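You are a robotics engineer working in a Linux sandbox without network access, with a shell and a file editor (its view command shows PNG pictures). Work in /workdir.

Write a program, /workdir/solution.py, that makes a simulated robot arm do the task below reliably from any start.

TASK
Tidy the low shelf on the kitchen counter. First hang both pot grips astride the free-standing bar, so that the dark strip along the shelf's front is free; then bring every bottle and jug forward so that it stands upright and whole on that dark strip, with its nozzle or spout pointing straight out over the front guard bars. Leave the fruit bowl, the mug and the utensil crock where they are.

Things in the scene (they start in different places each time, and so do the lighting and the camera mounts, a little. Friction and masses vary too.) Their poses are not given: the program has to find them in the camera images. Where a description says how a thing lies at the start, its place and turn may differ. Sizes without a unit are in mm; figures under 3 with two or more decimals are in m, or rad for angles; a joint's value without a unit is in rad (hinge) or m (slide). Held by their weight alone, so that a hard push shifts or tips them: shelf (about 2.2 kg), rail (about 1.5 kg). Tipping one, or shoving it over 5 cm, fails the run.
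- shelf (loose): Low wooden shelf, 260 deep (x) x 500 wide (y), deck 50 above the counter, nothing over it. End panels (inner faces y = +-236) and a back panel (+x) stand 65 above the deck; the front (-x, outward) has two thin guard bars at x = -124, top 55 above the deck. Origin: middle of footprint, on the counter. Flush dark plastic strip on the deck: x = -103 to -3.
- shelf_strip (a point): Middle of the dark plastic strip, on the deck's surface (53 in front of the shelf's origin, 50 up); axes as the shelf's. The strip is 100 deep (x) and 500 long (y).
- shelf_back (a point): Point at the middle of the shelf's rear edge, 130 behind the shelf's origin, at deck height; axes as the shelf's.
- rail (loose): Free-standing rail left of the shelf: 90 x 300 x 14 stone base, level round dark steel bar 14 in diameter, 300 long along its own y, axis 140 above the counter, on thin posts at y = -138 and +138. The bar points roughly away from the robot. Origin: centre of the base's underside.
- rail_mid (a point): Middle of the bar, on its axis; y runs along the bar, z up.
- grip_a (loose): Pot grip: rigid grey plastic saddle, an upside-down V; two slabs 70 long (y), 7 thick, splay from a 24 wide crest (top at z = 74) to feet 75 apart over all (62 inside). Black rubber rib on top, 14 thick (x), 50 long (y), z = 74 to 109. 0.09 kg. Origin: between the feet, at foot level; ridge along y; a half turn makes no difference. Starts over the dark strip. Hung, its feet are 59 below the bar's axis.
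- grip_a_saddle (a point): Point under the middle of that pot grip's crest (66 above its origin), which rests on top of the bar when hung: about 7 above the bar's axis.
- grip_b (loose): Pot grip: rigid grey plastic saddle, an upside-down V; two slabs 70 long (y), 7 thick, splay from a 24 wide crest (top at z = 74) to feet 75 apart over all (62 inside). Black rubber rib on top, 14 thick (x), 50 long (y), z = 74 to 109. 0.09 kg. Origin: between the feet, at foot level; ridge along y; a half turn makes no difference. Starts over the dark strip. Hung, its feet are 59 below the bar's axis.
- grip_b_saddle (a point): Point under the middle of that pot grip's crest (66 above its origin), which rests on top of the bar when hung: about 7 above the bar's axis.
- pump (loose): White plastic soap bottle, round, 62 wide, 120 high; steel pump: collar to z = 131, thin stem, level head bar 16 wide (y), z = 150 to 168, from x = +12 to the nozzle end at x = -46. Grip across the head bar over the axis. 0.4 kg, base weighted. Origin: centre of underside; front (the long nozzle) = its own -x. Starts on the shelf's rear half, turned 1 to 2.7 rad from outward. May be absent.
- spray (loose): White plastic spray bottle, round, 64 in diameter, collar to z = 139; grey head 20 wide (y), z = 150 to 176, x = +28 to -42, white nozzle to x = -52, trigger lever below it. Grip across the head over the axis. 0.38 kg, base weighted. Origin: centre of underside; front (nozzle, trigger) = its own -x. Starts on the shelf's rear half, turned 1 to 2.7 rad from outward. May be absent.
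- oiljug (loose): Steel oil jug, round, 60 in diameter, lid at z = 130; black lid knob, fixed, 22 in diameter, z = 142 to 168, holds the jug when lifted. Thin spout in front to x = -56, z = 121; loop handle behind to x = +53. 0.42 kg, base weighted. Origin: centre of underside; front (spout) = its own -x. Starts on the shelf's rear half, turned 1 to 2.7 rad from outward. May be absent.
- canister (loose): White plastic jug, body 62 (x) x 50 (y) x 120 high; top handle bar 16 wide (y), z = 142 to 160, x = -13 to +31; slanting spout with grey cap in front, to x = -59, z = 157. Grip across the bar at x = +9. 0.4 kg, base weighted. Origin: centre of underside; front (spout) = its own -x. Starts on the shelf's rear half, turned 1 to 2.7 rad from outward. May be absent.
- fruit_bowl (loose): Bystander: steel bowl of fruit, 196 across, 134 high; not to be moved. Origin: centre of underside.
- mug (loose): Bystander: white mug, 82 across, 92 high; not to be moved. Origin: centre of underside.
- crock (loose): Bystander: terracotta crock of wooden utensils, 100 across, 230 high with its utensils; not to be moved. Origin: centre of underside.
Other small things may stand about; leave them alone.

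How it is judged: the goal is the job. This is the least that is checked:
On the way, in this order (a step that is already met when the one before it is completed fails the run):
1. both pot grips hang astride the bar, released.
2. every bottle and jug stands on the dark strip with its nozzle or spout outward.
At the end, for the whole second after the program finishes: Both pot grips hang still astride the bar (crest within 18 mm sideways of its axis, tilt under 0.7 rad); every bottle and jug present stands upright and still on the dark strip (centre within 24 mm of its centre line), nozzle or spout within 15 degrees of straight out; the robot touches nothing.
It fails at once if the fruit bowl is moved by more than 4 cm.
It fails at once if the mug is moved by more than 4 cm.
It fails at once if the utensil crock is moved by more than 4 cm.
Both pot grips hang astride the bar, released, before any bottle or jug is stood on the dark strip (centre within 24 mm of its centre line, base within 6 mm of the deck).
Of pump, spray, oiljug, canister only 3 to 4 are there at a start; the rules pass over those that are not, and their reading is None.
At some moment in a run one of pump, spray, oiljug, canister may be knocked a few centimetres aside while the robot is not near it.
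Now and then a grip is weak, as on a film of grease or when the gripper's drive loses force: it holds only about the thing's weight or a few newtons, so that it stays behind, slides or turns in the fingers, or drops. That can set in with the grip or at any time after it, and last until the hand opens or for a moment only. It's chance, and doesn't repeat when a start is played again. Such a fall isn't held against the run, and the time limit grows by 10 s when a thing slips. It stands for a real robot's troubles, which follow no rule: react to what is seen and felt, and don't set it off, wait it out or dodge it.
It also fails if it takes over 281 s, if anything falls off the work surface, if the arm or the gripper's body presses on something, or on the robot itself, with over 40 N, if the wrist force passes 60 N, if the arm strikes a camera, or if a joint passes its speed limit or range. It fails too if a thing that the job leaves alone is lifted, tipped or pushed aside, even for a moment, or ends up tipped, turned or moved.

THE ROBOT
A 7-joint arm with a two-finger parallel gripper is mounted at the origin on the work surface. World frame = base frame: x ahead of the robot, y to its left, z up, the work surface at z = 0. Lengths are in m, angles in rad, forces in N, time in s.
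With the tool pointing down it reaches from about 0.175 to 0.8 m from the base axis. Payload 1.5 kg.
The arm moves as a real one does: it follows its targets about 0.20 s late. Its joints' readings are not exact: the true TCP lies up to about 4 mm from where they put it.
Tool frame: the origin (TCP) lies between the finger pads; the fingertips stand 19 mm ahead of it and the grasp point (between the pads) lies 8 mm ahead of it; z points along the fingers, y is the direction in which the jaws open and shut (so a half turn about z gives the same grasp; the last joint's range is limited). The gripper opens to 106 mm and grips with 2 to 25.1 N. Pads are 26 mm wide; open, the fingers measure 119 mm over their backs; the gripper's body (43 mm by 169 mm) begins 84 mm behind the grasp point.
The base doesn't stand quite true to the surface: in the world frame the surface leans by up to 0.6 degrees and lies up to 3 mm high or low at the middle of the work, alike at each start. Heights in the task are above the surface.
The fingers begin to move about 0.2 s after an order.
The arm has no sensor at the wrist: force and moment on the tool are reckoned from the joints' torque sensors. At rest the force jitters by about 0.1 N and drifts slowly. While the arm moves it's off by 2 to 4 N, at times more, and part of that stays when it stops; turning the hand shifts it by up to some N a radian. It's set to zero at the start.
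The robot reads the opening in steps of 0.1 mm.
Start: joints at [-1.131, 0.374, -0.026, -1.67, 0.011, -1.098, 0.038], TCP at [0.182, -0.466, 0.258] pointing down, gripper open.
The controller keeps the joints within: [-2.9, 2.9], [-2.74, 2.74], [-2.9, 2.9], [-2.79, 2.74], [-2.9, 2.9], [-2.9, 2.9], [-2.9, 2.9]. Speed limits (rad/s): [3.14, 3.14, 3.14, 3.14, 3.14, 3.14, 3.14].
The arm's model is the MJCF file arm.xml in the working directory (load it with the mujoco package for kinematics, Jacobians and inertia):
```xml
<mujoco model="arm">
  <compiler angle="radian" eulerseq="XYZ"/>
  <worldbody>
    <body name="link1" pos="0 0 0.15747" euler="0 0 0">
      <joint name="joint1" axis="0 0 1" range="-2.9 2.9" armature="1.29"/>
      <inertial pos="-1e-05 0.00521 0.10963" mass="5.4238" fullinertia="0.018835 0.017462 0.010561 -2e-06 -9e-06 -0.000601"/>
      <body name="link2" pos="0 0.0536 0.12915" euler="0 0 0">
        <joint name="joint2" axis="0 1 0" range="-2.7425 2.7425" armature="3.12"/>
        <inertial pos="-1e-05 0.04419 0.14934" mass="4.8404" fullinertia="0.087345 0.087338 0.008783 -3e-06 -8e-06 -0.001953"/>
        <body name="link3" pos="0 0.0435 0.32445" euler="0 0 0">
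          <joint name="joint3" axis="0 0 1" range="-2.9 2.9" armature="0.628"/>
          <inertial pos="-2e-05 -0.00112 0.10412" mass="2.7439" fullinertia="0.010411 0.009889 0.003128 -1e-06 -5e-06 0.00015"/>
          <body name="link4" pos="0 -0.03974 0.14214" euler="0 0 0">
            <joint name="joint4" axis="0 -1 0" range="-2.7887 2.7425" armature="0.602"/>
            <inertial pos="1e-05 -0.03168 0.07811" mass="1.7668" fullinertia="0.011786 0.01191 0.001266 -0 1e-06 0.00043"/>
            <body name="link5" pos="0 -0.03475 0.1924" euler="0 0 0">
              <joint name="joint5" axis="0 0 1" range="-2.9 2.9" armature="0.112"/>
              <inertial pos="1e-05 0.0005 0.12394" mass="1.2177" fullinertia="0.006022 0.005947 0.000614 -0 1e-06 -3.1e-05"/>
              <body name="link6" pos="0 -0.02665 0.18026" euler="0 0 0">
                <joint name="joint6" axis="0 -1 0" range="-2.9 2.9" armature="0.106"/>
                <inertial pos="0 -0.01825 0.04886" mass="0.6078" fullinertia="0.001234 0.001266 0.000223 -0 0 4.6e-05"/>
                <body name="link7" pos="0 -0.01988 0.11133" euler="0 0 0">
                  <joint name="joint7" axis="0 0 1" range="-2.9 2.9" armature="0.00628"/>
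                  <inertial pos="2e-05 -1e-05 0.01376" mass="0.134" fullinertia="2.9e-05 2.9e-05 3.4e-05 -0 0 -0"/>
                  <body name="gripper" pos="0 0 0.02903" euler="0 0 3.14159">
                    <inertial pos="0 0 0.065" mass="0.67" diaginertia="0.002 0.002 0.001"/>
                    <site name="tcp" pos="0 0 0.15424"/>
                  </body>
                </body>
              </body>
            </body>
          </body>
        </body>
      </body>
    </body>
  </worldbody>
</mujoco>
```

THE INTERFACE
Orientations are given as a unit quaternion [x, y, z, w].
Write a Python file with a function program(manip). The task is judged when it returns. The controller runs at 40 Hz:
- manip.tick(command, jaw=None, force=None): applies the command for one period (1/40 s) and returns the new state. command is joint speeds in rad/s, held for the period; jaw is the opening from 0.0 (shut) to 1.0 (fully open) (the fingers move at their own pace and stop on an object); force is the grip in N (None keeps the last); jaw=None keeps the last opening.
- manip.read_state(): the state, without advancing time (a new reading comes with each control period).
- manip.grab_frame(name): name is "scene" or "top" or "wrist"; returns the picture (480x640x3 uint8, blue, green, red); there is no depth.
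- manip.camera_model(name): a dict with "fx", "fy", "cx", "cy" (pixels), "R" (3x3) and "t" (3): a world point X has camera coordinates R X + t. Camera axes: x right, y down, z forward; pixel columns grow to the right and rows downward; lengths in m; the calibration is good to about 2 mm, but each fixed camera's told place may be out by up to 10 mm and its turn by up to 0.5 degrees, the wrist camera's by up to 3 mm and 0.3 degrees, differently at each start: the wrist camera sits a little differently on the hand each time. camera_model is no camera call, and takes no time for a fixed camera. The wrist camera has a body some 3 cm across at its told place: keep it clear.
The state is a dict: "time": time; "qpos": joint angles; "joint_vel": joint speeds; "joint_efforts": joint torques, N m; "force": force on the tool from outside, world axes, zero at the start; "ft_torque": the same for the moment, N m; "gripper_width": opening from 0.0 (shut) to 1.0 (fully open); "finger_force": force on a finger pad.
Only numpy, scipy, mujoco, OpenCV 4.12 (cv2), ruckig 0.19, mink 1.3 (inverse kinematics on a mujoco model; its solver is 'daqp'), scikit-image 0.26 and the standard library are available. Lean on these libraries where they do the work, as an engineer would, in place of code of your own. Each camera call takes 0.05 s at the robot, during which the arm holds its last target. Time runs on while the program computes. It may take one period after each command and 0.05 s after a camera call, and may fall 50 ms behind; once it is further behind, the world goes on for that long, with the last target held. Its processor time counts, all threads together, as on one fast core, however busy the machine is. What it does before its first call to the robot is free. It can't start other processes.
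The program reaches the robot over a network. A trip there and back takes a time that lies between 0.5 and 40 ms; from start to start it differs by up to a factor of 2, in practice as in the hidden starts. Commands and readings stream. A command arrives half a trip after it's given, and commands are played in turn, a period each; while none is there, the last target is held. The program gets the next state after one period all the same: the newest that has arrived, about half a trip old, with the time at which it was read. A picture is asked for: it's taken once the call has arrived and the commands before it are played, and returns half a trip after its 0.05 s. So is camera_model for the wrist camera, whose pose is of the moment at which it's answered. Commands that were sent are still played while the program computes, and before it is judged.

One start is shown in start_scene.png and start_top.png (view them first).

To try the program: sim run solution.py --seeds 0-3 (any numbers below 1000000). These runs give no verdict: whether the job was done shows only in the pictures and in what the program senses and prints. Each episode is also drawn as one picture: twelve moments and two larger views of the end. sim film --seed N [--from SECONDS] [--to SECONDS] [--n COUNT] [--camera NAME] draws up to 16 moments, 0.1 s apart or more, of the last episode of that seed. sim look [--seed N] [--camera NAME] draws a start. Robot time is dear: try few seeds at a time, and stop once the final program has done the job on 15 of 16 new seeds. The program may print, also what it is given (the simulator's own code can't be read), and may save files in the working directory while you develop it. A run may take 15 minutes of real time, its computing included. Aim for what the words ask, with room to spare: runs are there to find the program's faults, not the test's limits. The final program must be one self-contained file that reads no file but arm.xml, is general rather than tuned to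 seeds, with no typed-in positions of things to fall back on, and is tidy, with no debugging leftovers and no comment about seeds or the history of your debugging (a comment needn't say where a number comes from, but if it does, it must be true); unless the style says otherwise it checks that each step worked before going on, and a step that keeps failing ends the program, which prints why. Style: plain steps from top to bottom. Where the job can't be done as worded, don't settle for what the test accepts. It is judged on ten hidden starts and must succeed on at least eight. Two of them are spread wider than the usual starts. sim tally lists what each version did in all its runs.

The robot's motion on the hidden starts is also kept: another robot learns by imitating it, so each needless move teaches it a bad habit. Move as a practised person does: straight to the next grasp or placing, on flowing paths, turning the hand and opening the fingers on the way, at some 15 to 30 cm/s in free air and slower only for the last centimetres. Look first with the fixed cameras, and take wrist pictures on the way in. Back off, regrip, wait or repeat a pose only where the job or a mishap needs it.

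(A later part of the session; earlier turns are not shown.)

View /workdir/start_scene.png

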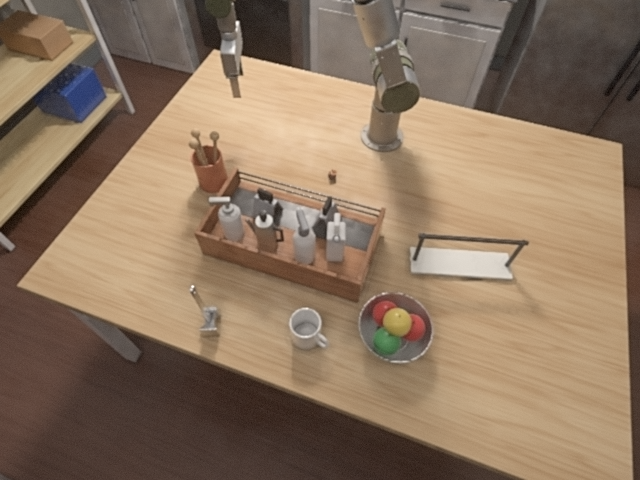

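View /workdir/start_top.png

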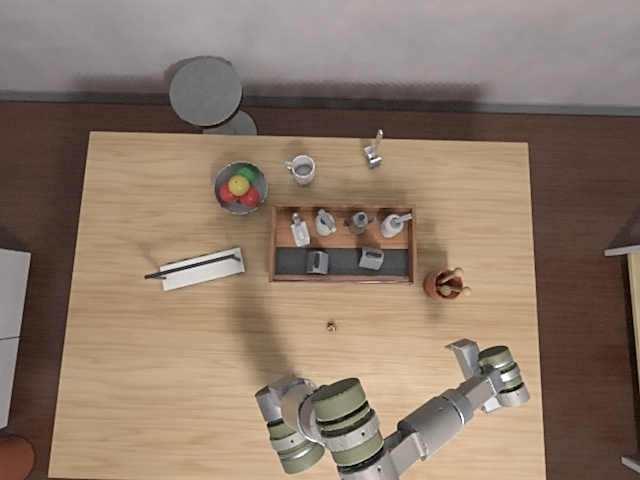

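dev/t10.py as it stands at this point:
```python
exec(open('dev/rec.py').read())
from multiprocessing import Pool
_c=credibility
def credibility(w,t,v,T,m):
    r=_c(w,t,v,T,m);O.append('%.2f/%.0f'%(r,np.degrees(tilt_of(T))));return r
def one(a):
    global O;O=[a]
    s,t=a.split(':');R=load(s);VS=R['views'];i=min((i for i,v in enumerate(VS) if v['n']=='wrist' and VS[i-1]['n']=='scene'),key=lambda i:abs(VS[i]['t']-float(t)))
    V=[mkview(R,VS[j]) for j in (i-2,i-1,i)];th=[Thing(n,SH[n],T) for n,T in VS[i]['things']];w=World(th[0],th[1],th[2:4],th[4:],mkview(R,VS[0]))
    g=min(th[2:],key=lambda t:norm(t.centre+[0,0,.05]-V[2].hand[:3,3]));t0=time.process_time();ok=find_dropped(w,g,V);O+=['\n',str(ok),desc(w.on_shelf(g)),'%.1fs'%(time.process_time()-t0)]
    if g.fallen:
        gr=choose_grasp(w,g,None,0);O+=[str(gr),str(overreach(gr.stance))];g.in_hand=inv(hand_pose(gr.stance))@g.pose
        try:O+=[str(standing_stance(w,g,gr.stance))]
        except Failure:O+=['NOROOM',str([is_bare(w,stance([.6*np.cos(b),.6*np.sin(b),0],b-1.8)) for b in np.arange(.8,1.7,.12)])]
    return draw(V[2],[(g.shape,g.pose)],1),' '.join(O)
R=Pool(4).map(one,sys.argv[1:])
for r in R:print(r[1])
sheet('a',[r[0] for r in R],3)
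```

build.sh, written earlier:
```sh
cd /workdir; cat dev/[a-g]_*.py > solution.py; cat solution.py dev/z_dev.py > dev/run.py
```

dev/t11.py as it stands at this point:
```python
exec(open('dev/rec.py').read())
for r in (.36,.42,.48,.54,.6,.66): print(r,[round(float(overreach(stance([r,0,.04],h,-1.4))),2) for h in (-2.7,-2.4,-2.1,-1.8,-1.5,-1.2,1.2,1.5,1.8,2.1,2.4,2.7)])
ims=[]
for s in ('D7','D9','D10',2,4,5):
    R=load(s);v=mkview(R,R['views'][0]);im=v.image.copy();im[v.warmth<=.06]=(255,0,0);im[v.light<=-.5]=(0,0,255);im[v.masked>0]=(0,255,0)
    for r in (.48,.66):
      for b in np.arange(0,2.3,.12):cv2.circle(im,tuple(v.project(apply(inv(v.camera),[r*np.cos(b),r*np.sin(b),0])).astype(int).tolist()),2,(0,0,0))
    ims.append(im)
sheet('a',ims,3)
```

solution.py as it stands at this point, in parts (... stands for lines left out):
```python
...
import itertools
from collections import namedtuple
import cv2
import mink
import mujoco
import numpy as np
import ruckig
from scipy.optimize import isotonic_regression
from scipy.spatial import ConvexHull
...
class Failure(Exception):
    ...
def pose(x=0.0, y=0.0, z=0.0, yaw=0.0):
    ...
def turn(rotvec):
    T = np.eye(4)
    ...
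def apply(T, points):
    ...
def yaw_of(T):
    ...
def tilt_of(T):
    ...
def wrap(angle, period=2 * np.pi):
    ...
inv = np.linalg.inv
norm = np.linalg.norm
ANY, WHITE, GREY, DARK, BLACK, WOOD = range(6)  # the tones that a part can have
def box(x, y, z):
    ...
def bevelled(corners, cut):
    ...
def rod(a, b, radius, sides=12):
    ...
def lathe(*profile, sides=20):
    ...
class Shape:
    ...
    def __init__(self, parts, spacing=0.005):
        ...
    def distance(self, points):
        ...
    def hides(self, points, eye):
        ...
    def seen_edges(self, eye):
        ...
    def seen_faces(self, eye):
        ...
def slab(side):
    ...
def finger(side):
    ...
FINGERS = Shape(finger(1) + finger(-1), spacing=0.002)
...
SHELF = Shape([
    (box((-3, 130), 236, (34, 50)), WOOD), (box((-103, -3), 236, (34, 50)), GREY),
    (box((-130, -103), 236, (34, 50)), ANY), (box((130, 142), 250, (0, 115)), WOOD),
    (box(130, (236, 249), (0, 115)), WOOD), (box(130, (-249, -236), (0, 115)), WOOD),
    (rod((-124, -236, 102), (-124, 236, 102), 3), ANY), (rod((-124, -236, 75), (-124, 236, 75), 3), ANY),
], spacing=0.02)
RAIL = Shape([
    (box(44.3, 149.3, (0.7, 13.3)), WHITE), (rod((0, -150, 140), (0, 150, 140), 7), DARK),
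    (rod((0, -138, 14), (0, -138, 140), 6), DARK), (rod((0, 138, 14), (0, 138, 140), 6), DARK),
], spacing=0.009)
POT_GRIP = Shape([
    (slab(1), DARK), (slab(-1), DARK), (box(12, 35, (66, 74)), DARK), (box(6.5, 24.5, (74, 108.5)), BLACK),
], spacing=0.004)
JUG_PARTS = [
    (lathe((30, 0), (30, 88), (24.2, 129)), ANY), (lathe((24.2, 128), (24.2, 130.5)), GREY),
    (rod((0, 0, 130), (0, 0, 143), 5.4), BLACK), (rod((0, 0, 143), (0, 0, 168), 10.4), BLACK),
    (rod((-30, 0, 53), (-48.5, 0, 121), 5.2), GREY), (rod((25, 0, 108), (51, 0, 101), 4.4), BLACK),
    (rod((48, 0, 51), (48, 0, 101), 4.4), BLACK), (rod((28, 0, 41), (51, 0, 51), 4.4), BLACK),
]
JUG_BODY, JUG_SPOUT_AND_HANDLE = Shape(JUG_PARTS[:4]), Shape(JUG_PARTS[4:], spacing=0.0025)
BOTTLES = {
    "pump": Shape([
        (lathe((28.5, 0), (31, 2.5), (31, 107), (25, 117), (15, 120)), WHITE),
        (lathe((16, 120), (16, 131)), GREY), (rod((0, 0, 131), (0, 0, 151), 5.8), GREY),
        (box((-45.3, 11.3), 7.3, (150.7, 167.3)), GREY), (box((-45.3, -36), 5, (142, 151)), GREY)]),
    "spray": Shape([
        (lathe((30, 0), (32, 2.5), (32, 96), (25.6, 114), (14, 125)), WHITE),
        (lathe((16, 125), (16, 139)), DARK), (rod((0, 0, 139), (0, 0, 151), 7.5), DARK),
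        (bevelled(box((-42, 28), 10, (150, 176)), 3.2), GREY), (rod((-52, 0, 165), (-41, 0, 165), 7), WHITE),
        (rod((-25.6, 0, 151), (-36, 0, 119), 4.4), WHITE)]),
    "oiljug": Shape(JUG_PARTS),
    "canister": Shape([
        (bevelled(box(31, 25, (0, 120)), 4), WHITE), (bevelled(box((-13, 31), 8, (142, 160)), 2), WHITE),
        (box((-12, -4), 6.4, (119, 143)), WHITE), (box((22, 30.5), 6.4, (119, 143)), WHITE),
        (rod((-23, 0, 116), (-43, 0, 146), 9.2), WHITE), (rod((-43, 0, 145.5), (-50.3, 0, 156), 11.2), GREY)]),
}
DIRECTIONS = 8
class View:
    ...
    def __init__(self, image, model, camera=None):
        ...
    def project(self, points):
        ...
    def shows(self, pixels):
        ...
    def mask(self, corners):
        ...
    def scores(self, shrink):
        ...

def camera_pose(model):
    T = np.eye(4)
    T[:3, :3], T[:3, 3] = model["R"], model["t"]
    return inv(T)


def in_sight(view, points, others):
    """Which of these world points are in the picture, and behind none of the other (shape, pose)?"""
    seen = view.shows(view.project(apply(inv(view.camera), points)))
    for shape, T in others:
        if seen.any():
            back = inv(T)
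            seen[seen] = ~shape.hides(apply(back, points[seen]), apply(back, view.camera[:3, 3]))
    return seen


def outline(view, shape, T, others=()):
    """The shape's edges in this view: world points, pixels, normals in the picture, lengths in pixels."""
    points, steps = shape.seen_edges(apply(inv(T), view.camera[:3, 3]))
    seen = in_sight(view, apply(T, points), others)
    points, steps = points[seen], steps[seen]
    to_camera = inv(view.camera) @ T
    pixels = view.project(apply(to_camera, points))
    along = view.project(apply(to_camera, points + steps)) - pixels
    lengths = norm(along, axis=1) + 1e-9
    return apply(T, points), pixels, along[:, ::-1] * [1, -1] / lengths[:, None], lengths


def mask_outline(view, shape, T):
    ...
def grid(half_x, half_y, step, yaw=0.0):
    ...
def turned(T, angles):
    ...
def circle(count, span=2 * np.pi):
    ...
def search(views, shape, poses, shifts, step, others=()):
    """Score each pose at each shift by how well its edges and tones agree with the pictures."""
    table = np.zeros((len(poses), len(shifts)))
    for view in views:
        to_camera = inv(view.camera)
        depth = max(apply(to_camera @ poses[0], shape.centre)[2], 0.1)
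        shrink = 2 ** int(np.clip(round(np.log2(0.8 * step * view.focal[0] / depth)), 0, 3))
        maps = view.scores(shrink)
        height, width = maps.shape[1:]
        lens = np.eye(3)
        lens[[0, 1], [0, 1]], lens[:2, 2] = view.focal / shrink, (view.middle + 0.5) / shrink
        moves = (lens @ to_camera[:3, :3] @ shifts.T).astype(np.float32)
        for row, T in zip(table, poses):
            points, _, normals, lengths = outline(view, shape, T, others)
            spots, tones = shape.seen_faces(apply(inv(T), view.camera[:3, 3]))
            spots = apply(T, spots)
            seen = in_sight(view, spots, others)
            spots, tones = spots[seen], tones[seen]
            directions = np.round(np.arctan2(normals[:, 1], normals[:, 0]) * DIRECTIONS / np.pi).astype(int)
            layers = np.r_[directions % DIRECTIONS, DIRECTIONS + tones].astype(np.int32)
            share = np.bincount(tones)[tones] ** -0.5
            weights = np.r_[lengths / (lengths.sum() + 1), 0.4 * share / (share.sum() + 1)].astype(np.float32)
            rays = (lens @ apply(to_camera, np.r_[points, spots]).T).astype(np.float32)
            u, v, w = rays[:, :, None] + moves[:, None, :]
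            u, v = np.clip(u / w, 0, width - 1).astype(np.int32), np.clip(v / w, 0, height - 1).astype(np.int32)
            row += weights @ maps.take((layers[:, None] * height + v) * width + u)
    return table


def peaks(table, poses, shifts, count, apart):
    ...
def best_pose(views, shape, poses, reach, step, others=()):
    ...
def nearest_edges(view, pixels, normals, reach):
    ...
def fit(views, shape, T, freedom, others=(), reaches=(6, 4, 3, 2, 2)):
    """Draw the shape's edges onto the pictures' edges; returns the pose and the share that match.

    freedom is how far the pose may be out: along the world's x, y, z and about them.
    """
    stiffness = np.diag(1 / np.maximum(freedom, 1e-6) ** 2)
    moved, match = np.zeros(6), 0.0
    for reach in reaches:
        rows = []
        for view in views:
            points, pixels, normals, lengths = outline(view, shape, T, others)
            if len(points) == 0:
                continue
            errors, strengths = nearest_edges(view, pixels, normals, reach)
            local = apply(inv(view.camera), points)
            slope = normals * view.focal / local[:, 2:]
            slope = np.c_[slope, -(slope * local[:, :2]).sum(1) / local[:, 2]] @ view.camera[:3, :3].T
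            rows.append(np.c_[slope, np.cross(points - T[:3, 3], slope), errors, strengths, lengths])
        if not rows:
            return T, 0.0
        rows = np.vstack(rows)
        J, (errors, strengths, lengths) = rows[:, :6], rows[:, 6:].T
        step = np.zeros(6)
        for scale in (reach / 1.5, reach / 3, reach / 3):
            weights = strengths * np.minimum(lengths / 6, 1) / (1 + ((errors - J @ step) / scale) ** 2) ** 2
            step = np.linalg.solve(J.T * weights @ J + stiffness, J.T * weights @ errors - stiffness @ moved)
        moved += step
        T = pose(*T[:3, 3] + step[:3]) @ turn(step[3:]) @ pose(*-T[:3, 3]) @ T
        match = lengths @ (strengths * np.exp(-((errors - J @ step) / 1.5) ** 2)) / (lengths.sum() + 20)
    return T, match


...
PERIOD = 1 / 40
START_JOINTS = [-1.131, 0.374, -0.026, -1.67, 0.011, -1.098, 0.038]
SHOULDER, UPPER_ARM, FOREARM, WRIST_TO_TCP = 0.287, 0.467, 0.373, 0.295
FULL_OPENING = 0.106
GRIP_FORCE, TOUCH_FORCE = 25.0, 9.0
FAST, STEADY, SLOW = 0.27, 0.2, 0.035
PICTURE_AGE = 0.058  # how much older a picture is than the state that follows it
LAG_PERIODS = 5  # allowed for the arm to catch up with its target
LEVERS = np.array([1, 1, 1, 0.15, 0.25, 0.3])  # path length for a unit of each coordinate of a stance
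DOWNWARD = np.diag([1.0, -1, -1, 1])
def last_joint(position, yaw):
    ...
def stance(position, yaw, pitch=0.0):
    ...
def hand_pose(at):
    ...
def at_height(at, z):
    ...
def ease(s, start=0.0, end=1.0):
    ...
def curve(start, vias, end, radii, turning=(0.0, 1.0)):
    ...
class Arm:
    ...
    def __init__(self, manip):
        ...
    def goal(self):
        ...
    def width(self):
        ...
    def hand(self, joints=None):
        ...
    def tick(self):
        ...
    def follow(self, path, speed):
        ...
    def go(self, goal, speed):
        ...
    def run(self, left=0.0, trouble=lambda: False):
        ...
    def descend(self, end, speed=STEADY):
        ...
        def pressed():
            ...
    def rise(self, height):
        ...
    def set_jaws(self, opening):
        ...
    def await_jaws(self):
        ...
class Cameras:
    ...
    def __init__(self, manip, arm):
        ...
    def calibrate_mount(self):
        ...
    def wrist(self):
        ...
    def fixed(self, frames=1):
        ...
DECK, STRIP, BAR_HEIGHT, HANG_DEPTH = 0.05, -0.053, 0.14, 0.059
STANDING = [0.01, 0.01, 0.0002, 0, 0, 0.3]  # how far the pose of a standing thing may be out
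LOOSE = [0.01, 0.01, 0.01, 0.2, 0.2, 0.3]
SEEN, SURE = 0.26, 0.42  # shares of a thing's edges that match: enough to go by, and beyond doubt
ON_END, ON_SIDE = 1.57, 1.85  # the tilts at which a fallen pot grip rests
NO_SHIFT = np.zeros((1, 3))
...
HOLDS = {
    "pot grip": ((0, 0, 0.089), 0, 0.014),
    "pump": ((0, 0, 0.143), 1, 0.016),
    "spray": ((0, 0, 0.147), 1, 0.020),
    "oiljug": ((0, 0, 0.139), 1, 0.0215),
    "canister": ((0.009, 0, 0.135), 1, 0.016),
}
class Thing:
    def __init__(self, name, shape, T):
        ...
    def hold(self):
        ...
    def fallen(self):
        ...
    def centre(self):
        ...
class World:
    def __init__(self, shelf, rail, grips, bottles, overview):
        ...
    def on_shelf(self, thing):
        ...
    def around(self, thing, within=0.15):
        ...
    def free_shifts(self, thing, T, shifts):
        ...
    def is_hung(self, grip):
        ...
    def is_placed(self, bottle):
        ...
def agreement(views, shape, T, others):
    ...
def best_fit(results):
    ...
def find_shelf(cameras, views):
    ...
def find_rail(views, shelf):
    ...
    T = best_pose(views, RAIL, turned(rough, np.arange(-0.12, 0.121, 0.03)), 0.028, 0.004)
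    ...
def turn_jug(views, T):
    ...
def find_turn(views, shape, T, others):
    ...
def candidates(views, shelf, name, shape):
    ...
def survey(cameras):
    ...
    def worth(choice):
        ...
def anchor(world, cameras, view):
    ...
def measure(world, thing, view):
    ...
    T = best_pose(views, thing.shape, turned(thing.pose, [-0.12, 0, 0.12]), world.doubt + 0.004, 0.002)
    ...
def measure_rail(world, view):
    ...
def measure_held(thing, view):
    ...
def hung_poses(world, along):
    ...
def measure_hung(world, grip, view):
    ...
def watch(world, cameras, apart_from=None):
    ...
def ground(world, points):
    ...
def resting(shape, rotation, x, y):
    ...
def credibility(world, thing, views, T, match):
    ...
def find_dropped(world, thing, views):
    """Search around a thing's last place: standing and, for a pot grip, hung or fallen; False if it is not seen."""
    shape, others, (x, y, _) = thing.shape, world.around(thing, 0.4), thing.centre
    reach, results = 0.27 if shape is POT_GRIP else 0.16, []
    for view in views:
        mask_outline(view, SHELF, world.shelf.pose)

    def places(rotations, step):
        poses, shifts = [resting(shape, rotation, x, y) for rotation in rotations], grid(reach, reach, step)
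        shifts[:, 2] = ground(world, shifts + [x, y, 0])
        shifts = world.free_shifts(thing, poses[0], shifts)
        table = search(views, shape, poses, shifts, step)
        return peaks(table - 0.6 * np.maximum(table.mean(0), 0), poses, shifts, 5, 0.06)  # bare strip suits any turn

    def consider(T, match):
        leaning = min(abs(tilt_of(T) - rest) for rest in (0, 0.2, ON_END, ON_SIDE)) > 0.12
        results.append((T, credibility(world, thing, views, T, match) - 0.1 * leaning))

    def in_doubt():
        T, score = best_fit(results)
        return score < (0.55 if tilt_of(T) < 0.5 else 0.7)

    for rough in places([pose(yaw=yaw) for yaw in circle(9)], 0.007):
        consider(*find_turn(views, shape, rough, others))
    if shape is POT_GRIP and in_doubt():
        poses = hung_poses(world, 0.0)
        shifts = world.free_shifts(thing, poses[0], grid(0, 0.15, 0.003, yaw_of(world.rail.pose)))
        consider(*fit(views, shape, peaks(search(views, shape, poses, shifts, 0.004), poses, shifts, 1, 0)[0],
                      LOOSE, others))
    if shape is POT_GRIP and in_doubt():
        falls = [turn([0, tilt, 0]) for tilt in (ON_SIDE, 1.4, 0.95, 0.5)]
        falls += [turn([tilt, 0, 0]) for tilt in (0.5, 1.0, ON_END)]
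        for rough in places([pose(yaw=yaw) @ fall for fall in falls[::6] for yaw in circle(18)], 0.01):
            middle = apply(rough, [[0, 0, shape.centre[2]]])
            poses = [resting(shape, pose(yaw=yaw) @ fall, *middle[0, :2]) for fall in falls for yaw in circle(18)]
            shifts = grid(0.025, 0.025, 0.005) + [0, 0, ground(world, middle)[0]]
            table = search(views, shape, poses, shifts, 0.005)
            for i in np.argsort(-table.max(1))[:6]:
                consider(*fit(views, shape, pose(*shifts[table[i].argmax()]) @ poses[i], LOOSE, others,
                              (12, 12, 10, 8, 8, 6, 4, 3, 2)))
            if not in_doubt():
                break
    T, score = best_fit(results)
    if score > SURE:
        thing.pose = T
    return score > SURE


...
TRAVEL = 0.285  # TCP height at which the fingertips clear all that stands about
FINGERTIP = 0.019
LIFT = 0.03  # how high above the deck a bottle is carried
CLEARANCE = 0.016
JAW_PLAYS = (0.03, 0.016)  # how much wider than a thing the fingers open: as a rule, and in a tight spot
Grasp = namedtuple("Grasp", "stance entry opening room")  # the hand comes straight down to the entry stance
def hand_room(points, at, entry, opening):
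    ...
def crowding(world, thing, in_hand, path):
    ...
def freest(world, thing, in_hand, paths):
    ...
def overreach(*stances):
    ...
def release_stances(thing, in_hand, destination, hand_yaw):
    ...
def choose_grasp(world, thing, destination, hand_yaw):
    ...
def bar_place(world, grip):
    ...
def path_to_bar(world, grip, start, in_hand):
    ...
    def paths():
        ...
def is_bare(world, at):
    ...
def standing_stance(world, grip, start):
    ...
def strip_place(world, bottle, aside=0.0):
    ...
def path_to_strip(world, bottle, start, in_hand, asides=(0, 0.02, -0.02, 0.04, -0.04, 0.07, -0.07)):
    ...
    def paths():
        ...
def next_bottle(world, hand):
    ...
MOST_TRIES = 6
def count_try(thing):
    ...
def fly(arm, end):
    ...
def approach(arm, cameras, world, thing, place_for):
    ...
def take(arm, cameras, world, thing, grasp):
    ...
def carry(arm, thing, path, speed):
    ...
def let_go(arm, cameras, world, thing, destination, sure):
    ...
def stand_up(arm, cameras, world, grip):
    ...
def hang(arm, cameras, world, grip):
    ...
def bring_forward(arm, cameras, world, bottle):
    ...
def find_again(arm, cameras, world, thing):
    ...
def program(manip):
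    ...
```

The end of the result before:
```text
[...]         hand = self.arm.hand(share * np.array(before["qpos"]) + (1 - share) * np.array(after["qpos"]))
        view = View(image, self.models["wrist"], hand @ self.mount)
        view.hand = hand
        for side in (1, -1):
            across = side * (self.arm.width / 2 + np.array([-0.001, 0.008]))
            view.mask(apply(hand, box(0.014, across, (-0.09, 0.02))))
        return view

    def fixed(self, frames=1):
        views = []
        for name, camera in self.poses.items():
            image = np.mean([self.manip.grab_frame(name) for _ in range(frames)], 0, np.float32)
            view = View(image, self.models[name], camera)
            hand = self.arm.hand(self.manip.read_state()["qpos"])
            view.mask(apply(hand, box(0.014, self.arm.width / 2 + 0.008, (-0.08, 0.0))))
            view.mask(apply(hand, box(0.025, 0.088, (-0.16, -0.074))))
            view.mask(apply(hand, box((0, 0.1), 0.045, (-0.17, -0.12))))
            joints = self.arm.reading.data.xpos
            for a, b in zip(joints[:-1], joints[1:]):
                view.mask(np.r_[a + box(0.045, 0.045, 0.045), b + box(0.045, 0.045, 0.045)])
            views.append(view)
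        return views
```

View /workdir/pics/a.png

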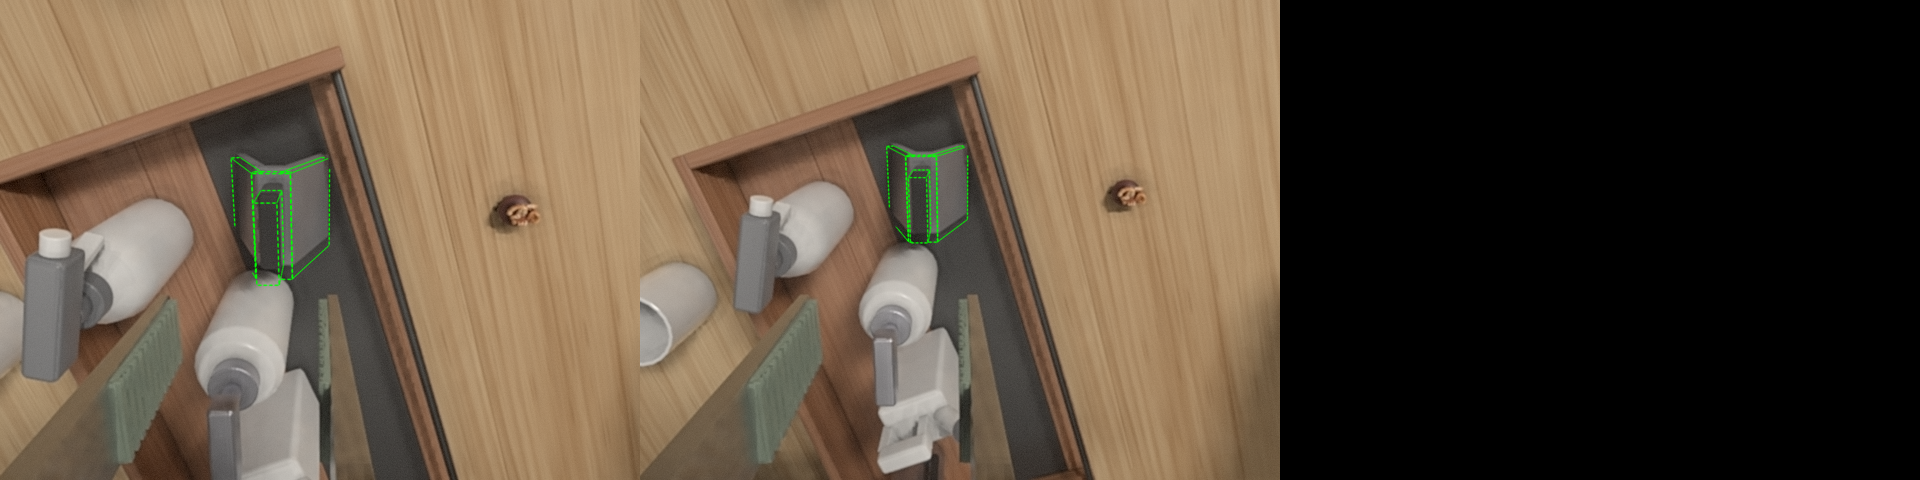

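```bash
cd /workdir && cat > dev/t11.py <<'E'
exec(open('dev/rec.py').read())
s,t=sys.argv[1].split(':');R=load(s);VS=R['views'];i=min((i for i,v in enumerate(VS) if v['n']=='wrist' and VS[i-1]['n']=='scene'),key=lambda i:abs(VS[i]['t']-float(t)))
V=[mkview(R,VS[j]) for j in (i-2,i-1,i)];th=[Thing(n,SH[n],T) for n,T in VS[i]['things']];w=World(th[0],th[1],th[2:4],th[4:],mkview(R,VS[0]))
g=min(th[2:],key=lambda t:norm(t.centre+[0,0,.05]-V[2].hand[:3,3]))
for v in V: mask_outline(v,SHELF,w.shelf.pose)
x,y,_=g.centre
poses=[resting(g.shape,pose(yaw=a),x,y) for a in circle(9)];sh=grid(.27,.27,.007);sh[:,2]=ground(w,sh+[x,y,0]);sh=w.free_shifts(g,poses[0],sh)
tabs=[search([v],g.shape,poses,sh,.007) for v in V];tab=sum(tabs)
near=norm(sh[:,:2],axis=1)<.02
print('near',[t[:,near].max().round(2) for t in tabs],tab[:,near].max(),(tab-.6*np.maximum(tab.mean(0),0))[:,near].max(),'all',tab.max(),(tab-.6*np.maximum(tab.mean(0),0)).max())
P=peaks(tab-.6*np.maximum(tab.mean(0),0),poses,sh,5,.06)
for p in P+peaks(tab,poses,sh,5,.06):print(desc(inv(w.shelf.pose)@p))
T,m=find_turn(V,g.shape,peaks(tab[:,near],poses,sh[near],1,0)[0],w.around(g,.4));print(m,credibility(w,g,V,T,m),desc(inv(w.shelf.pose)@T))
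sheet('a',[draw(v,[(g.shape,p) for p in P],1) for v in V],3)
E
python dev/t11.py G20:17
```

View /workdir/pics/a.png

```text
near [np.float64(0.57), np.float64(0.33), np.float64(0.47)] 0.9372105151414871 0.6752146180719137 all 0.9372105151414871 0.7686660140752792
[21.6 -108.0 50.0 yaw 119.9 tilt -0.00 0.00]
[-48.5 -128.9 50.0 yaw 119.9 tilt -0.00 0.00]
[-27.1 116.1 50.0 yaw 119.9 tilt -0.00 0.00]
[-62.3 -23.8 50.0 yaw -0.1 tilt -0.00 0.00]
[-27.2 53.1 50.0 yaw 119.9 tilt -0.00 0.00]
[-48.5 -149.9 50.0 yaw -0.1 tilt -0.00 0.00]
[21.6 -108.0 50.0 yaw 119.9 tilt -0.00 0.00]
[-62.3 -23.8 50.0 yaw -0.1 tilt -0.00 0.00]
[-27.1 116.1 50.0 yaw 119.9 tilt -0.00 0.00]
[-69.4 -86.8 50.0 yaw -0.1 tilt -0.00 0.00]
0.10428968342527346 0.25013349128151535 [-45.9 -150.0 50.0 yaw -0.5 tilt -0.00 0.00]
```

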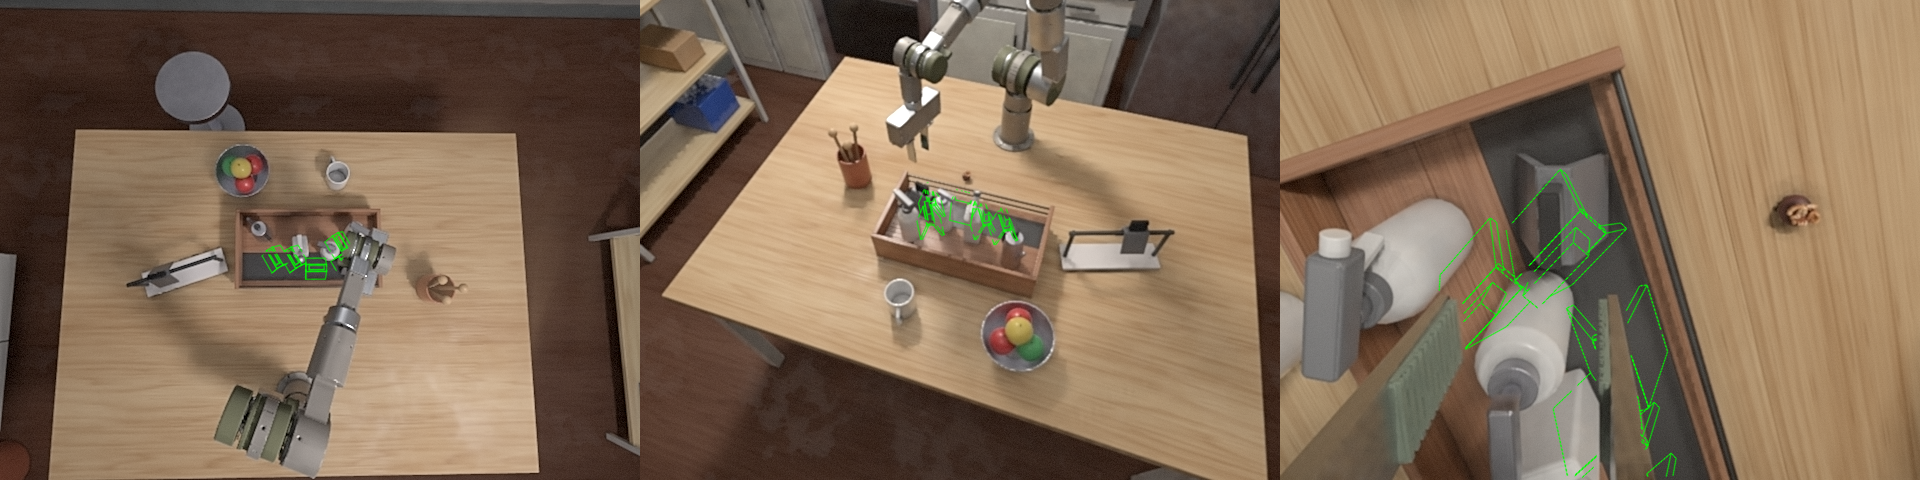

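```bash
cd /workdir && python - <<'E'
exec(open('dev/ed.py').read())
ed('c_vision','''def in_sight(view, points, others):
    """Which of these world points are in the picture, and behind none of the other (shape, pose)?"""
    seen = view.shows(view.project(apply(inv(view.camera), points)))
''','''def in_sight(view, points, others, anywhere=False):
    """Which of these world points are in the picture (or anywhere), and behind none of the other (shape, pose)?"""
    seen = view.shows(view.project(apply(inv(view.camera), points))) | anywhere
''','''def outline(view, shape, T, others=()):''','''def outline(view, shape, T, others=(), anywhere=False):''',
'''    seen = in_sight(view, apply(T, points), others)
    points, steps''','''    seen = in_sight(view, apply(T, points), others, anywhere)
    points, steps''',
'''    table = np.zeros((len(poses), len(shifts)))
''','''    table = np.zeros((len(poses), len(shifts)))
    anywhere = len(views) > 1 or np.ptp(shifts, axis=0).max() > 0.1  # then what is out of sight counts as zero
''',
'''outline(view, shape, T, others)
            spots''','''outline(view, shape, T, others, anywhere)
            spots''','''in_sight(view, spots, others)''','''in_sight(view, spots, others, anywhere)''')
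ed('e_world','''    for rough in places([pose(yaw=yaw) for yaw in circle(9)], 0.007):
        consider(*find_turn(views, shape, rough, others))
''','''    below = pose(x, y, ground(world, [thing.centre])[0], yaw_of(thing.pose))
    below = best_pose(views[-1:], shape, turned(below, [-0.3, -0.15, 0, 0.15, 0.3]), 0.02, 0.0025)
    consider(*fit(views, shape, below, STANDING, others))
    if in_doubt():
        for rough in places([pose(yaw=yaw) for yaw in circle(9)], 0.007):
            consider(*find_turn(views, shape, rough, others))
''')
E
sh dev/build.sh; python dev/t11.py G20:17;  python dev/t10.py G20:17 G20:24 E7:25 E7:9 E10:9.5 D7:9 D9:21 D9:10 D10:9.5 F6:25.5 F6:38.5 F10:9.5 F11:9 F7:9 2:24 4:17.5 5:42 | cut -c1-330
```

View /workdir/pics/a.png

```text
near [np.float64(0.06), np.float64(0.32), np.float64(0.47)] 0.7122306078672409 0.5630155574219922 all 0.7122306078672409 0.5630155574219922
[-55.5 -156.9 50.0 yaw 159.9 tilt -0.00 0.00]
[-62.3 -44.8 50.0 yaw 159.9 tilt -0.00 0.00]
[-48.1 88.1 50.0 yaw -0.1 tilt -0.00 0.00]
[-55.2 18.1 50.0 yaw -0.1 tilt -0.00 0.00]
[-104.2 53.2 50.0 yaw -0.1 tilt -0.00 0.00]
[-55.5 -156.9 50.0 yaw 159.9 tilt -0.00 0.00]
[-48.1 88.1 50.0 yaw -0.1 tilt -0.00 0.00]
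[-62.3 -44.8 50.0 yaw 159.9 tilt -0.00 0.00]
[-62.2 18.2 50.0 yaw 159.9 tilt -0.00 0.00]
[-62.6 -219.8 50.0 yaw -80.1 tilt -0.00 0.00]
0.46857947951987733 0.5848815723899539 [-55.0 -157.2 50.0 yaw 162.8 tilt 0.00 -0.00]
G20:17 0.58/0 
 True [-55.0 -157.2 50.0 yaw 162.8 tilt 0.00 -0.00] 0.2s
G20:24 0.59/0 
 True [-55.5 -156.9 50.0 yaw 163.3 tilt -0.00 -0.00] 0.2s
E7:25 0.00/0 0.25/0 0.27/0 0.15/0 0.11/0 0.22/0 0.36/5 0.72/93 0.00/90 0.00/61 0.30/60 0.27/101 0.00/112 
 True [129.8 396.4 40.4 yaw -77.5 tilt -56.00 -11.66] 4.7s Grasp(stance=array([0.5044, 0.2405, 0.06  , 3.4327, 0.3   , 0.5695]), entry=array([0.5044, 0.2405, 0.06  , 3.4327, 0.3   , 0.5695]), opening=0.044, room=np.float64(0.011798720274623673)) 0.04732028305046976 [ 0.0062  0.54    0.1125  3.6593 -1.0784  0.    ]
E7:9 0.17/0 0.58/0 0.24/0 0.28/0 0.16/0 0.20/0 
 True [-64.1 240.9 50.0 yaw -89.6 tilt -0.00 -0.00] 2.0s
E10:9.5 0.06/0 0.37/0 0.26/0 0.15/0 0.17/0 0.14/0 0.38/16 0.79/110 0.74/110 0.00/84 0.17/83 0.00/41 0.22/90 
 True [-255.9 363.1 46.8 yaw 14.2 tilt 51.98 13.49] 4.6s Grasp(stance=array([ 0.379 ,  0.3006,  0.0665,  0.1529,  0.55  , -0.    ]), entry=array([0.4531, 0.312 , 0.0865, 0.1529, 0.55  , 0.    ]), opening=0.08600000000000001, room=np.float64(0.005207018824495799)) 0.0 [ 0.1577  0.5789  0.0433 -0.1952 -1.1271 -0.    ]
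D7:9 0.09/0 0.20/0 0.27/0 0.17/0 0.10/0 0.21/0 0.24/27 0.78/106 0.78/106 0.00/91 0.00/86 0.00/88 0.00/84 
 True [-122.2 285.1 33.3 yaw 87.0 tilt 4.43 54.84] 4.4s Grasp(stance=array([0.3594, 0.1687, 0.059 , 1.5668, 0.3   , 0.    ]), entry=array([0.3594, 0.1687, 0.059 , 1.5668, 0.3   , 0.    ]), opening=0.1, room=np.float64(0.014770204402031212)) 0.0 [ 0.1103  0.5286  0.042  -0.435  -1.3036 -0.    ]
D9:21 0.09/0 0.57/0 0.15/0 0.12/0 0.13/0 0.17/0 
 True [-12.3 168.3 50.0 yaw 179.8 tilt 0.00 -0.00] 2.3s
D9:10 0.18/0 0.22/0 0.40/0 0.19/0 0.22/0 0.22/0 0.64/15 
 True [0.5 482.3 73.7 yaw 11.3 tilt 14.77 3.48] 2.2s
D10:9.5 0.09/0 0.16/0 0.18/0 0.19/0 0.14/0 0.32/0 0.29/12 0.82/106 0.44/68 0.82/106 0.00/114 0.38/112 0.23/95 
 True [-111.9 293.6 33.8 yaw 85.3 tilt 4.39 55.00] 4.4s Grasp(stance=array([0.4823, 0.2448, 0.0579, 1.3885, 0.3   , 0.    ]), entry=array([0.4823, 0.2448, 0.0579, 1.3885, 0.3   , 0.    ]), opening=0.1, room=np.float64(0.005504872736327063)) 0.0 [ 0.1578  0.5789  0.0402 -0.1953 -1.2939 -0.    ]
F6:25.5 0.12/0 0.44/0 0.24/0 0.29/0 0.23/0 0.11/0 0.34/15 0.70/91 0.34/110 0.31/52 0.32/117 0.70/91 0.22/26 
 True [19.6 354.3 34.9 yaw -61.5 tilt -50.53 -26.99] 4.2s Grasp(stance=array([0.435 , 0.2535, 0.058 , 3.5926, 0.    , 0.6   ]), entry=array([0.3675, 0.2209, 0.078 , 3.5926, 0.    , 0.6   ]), opening=0.044, room=np.float64(0.020459050894691903)) 0.32488985554762184 [ 0.1145  0.589   0.1064  3.4787 -1.3361  0.    ]
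F6:38.5 0.22/0 0.23/0 0.24/0 0.13/0 0.08/0 0.17/0 0.22/9 0.67/89 0.00/114 0.00/32 0.45/82 0.00/32 0.31/20 0.11/86 0.11/50 0.11/54 0.21/103 0.12/25 0.11/54 0.27/30 0.26/26 0.00/105 0.24/30 0.18/69 0.22/94 0.11/81 0.09/82 0.10/53 0.10/48 0.10/27 0.09/61 0.16/56 0.17/62 0.19/52 0.14/26 0.20/32 0.22/78 
 True [21.9 353.7 40.0 yaw -59.4 tilt -49.56 -28.74] 7.8s Grasp(stance=array([0.44  , 0.247 , 0.064 , 3.6281, 0.    , 0.6   ]), entry=array([0.3737, 0.2119, 0.084 , 3.6281, 0.    , 0.6   ]), opening=0.044, room=np.float64(0.01952830824229855)) 0.3766138489762816 [ 0.1172  0.5884  0.1054  3.4742 -1.31    0.    ]
F10:9.5 0.10/0 0.19/0 0.17/0 0.14/0 0.18/0 0.17/0 0.14/12 0.19/81 0.00/87 0.00/109 0.18/96 0.00/101 0.00/105 0.20/90 0.00/97 0.00/113 0.00/31 0.00/98 0.17/95 0.21/97 0.17/108 0.18/105 0.00/97 0.25/97 0.12/86 0.25/104 0.12/106 0.15/80 0.14/103 0.20/87 0.15/32 0.00/88 0.00/85 0.00/33 0.00/93 0.00/52 0.00/58 
 False [-100.7 224.6 174.7 yaw 62.4 tilt -0.17 -0.10] 8.0s
F11:9 0.27/0 0.35/0 0.21/0 0.26/0 0.21/0 0.20/0 0.32/29 0.81/90 0.00/85 0.51/97 0.27/105 0.33/86 0.52/81 
 True [-79.5 179.9 88.4 yaw 46.6 tilt 41.58 -39.42] 4.8s Grasp(stance=array([ 0.5477, -0.0552,  0.1087, -0.8969, -0.55  , -0.    ]), entry=array([ 0.5477, -0.0552,  0.1087, -0.8969, -0.55  ,  0.    ]), opening=0.044, room=np.float64(0.01011302958489698)) 0.0 [ 0.2227  0.4919  0.1006 -0.6544 -1.4    -0.    ]
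F7:9 0.11/0 0.27/0 0.25/0 0.15/0 0.34/0 0.20/0 0.18/29 0.95/106 0.83/101 0.00/96 0.00/106 0.95/106 0.00/85 
 True [-99.9 177.6 87.7 yaw -13.2 tilt 53.71 -11.56] 4.6s Grasp(stance=array([ 0.4221,  0.0249,  0.1138, -0.1221,  0.15  , -0.    ]), entry=array([ 0.4221,  0.0249,  0.1138, -0.1221,  0.15  ,  0.    ]), opening=0.1, room=np.float64(0.0072456051911096095)) 0.0 [ 0.1103  0.5286  0.0423 -0.4349 -1.4    -0.    ]
2:24 0.71/0 
 True [46.6 180.9 50.0 yaw -19.4 tilt 0.00 -0.00] 0.1s
4:17.5 0.69/0 
 True [-37.7 -108.8 50.0 yaw -129.1 tilt -0.00 -0.00] 0.1s
5:42 0.90/0 
 True [-26.6 -144.0 50.0 yaw 12.0 tilt -0.00 -0.00] 0.2s
```

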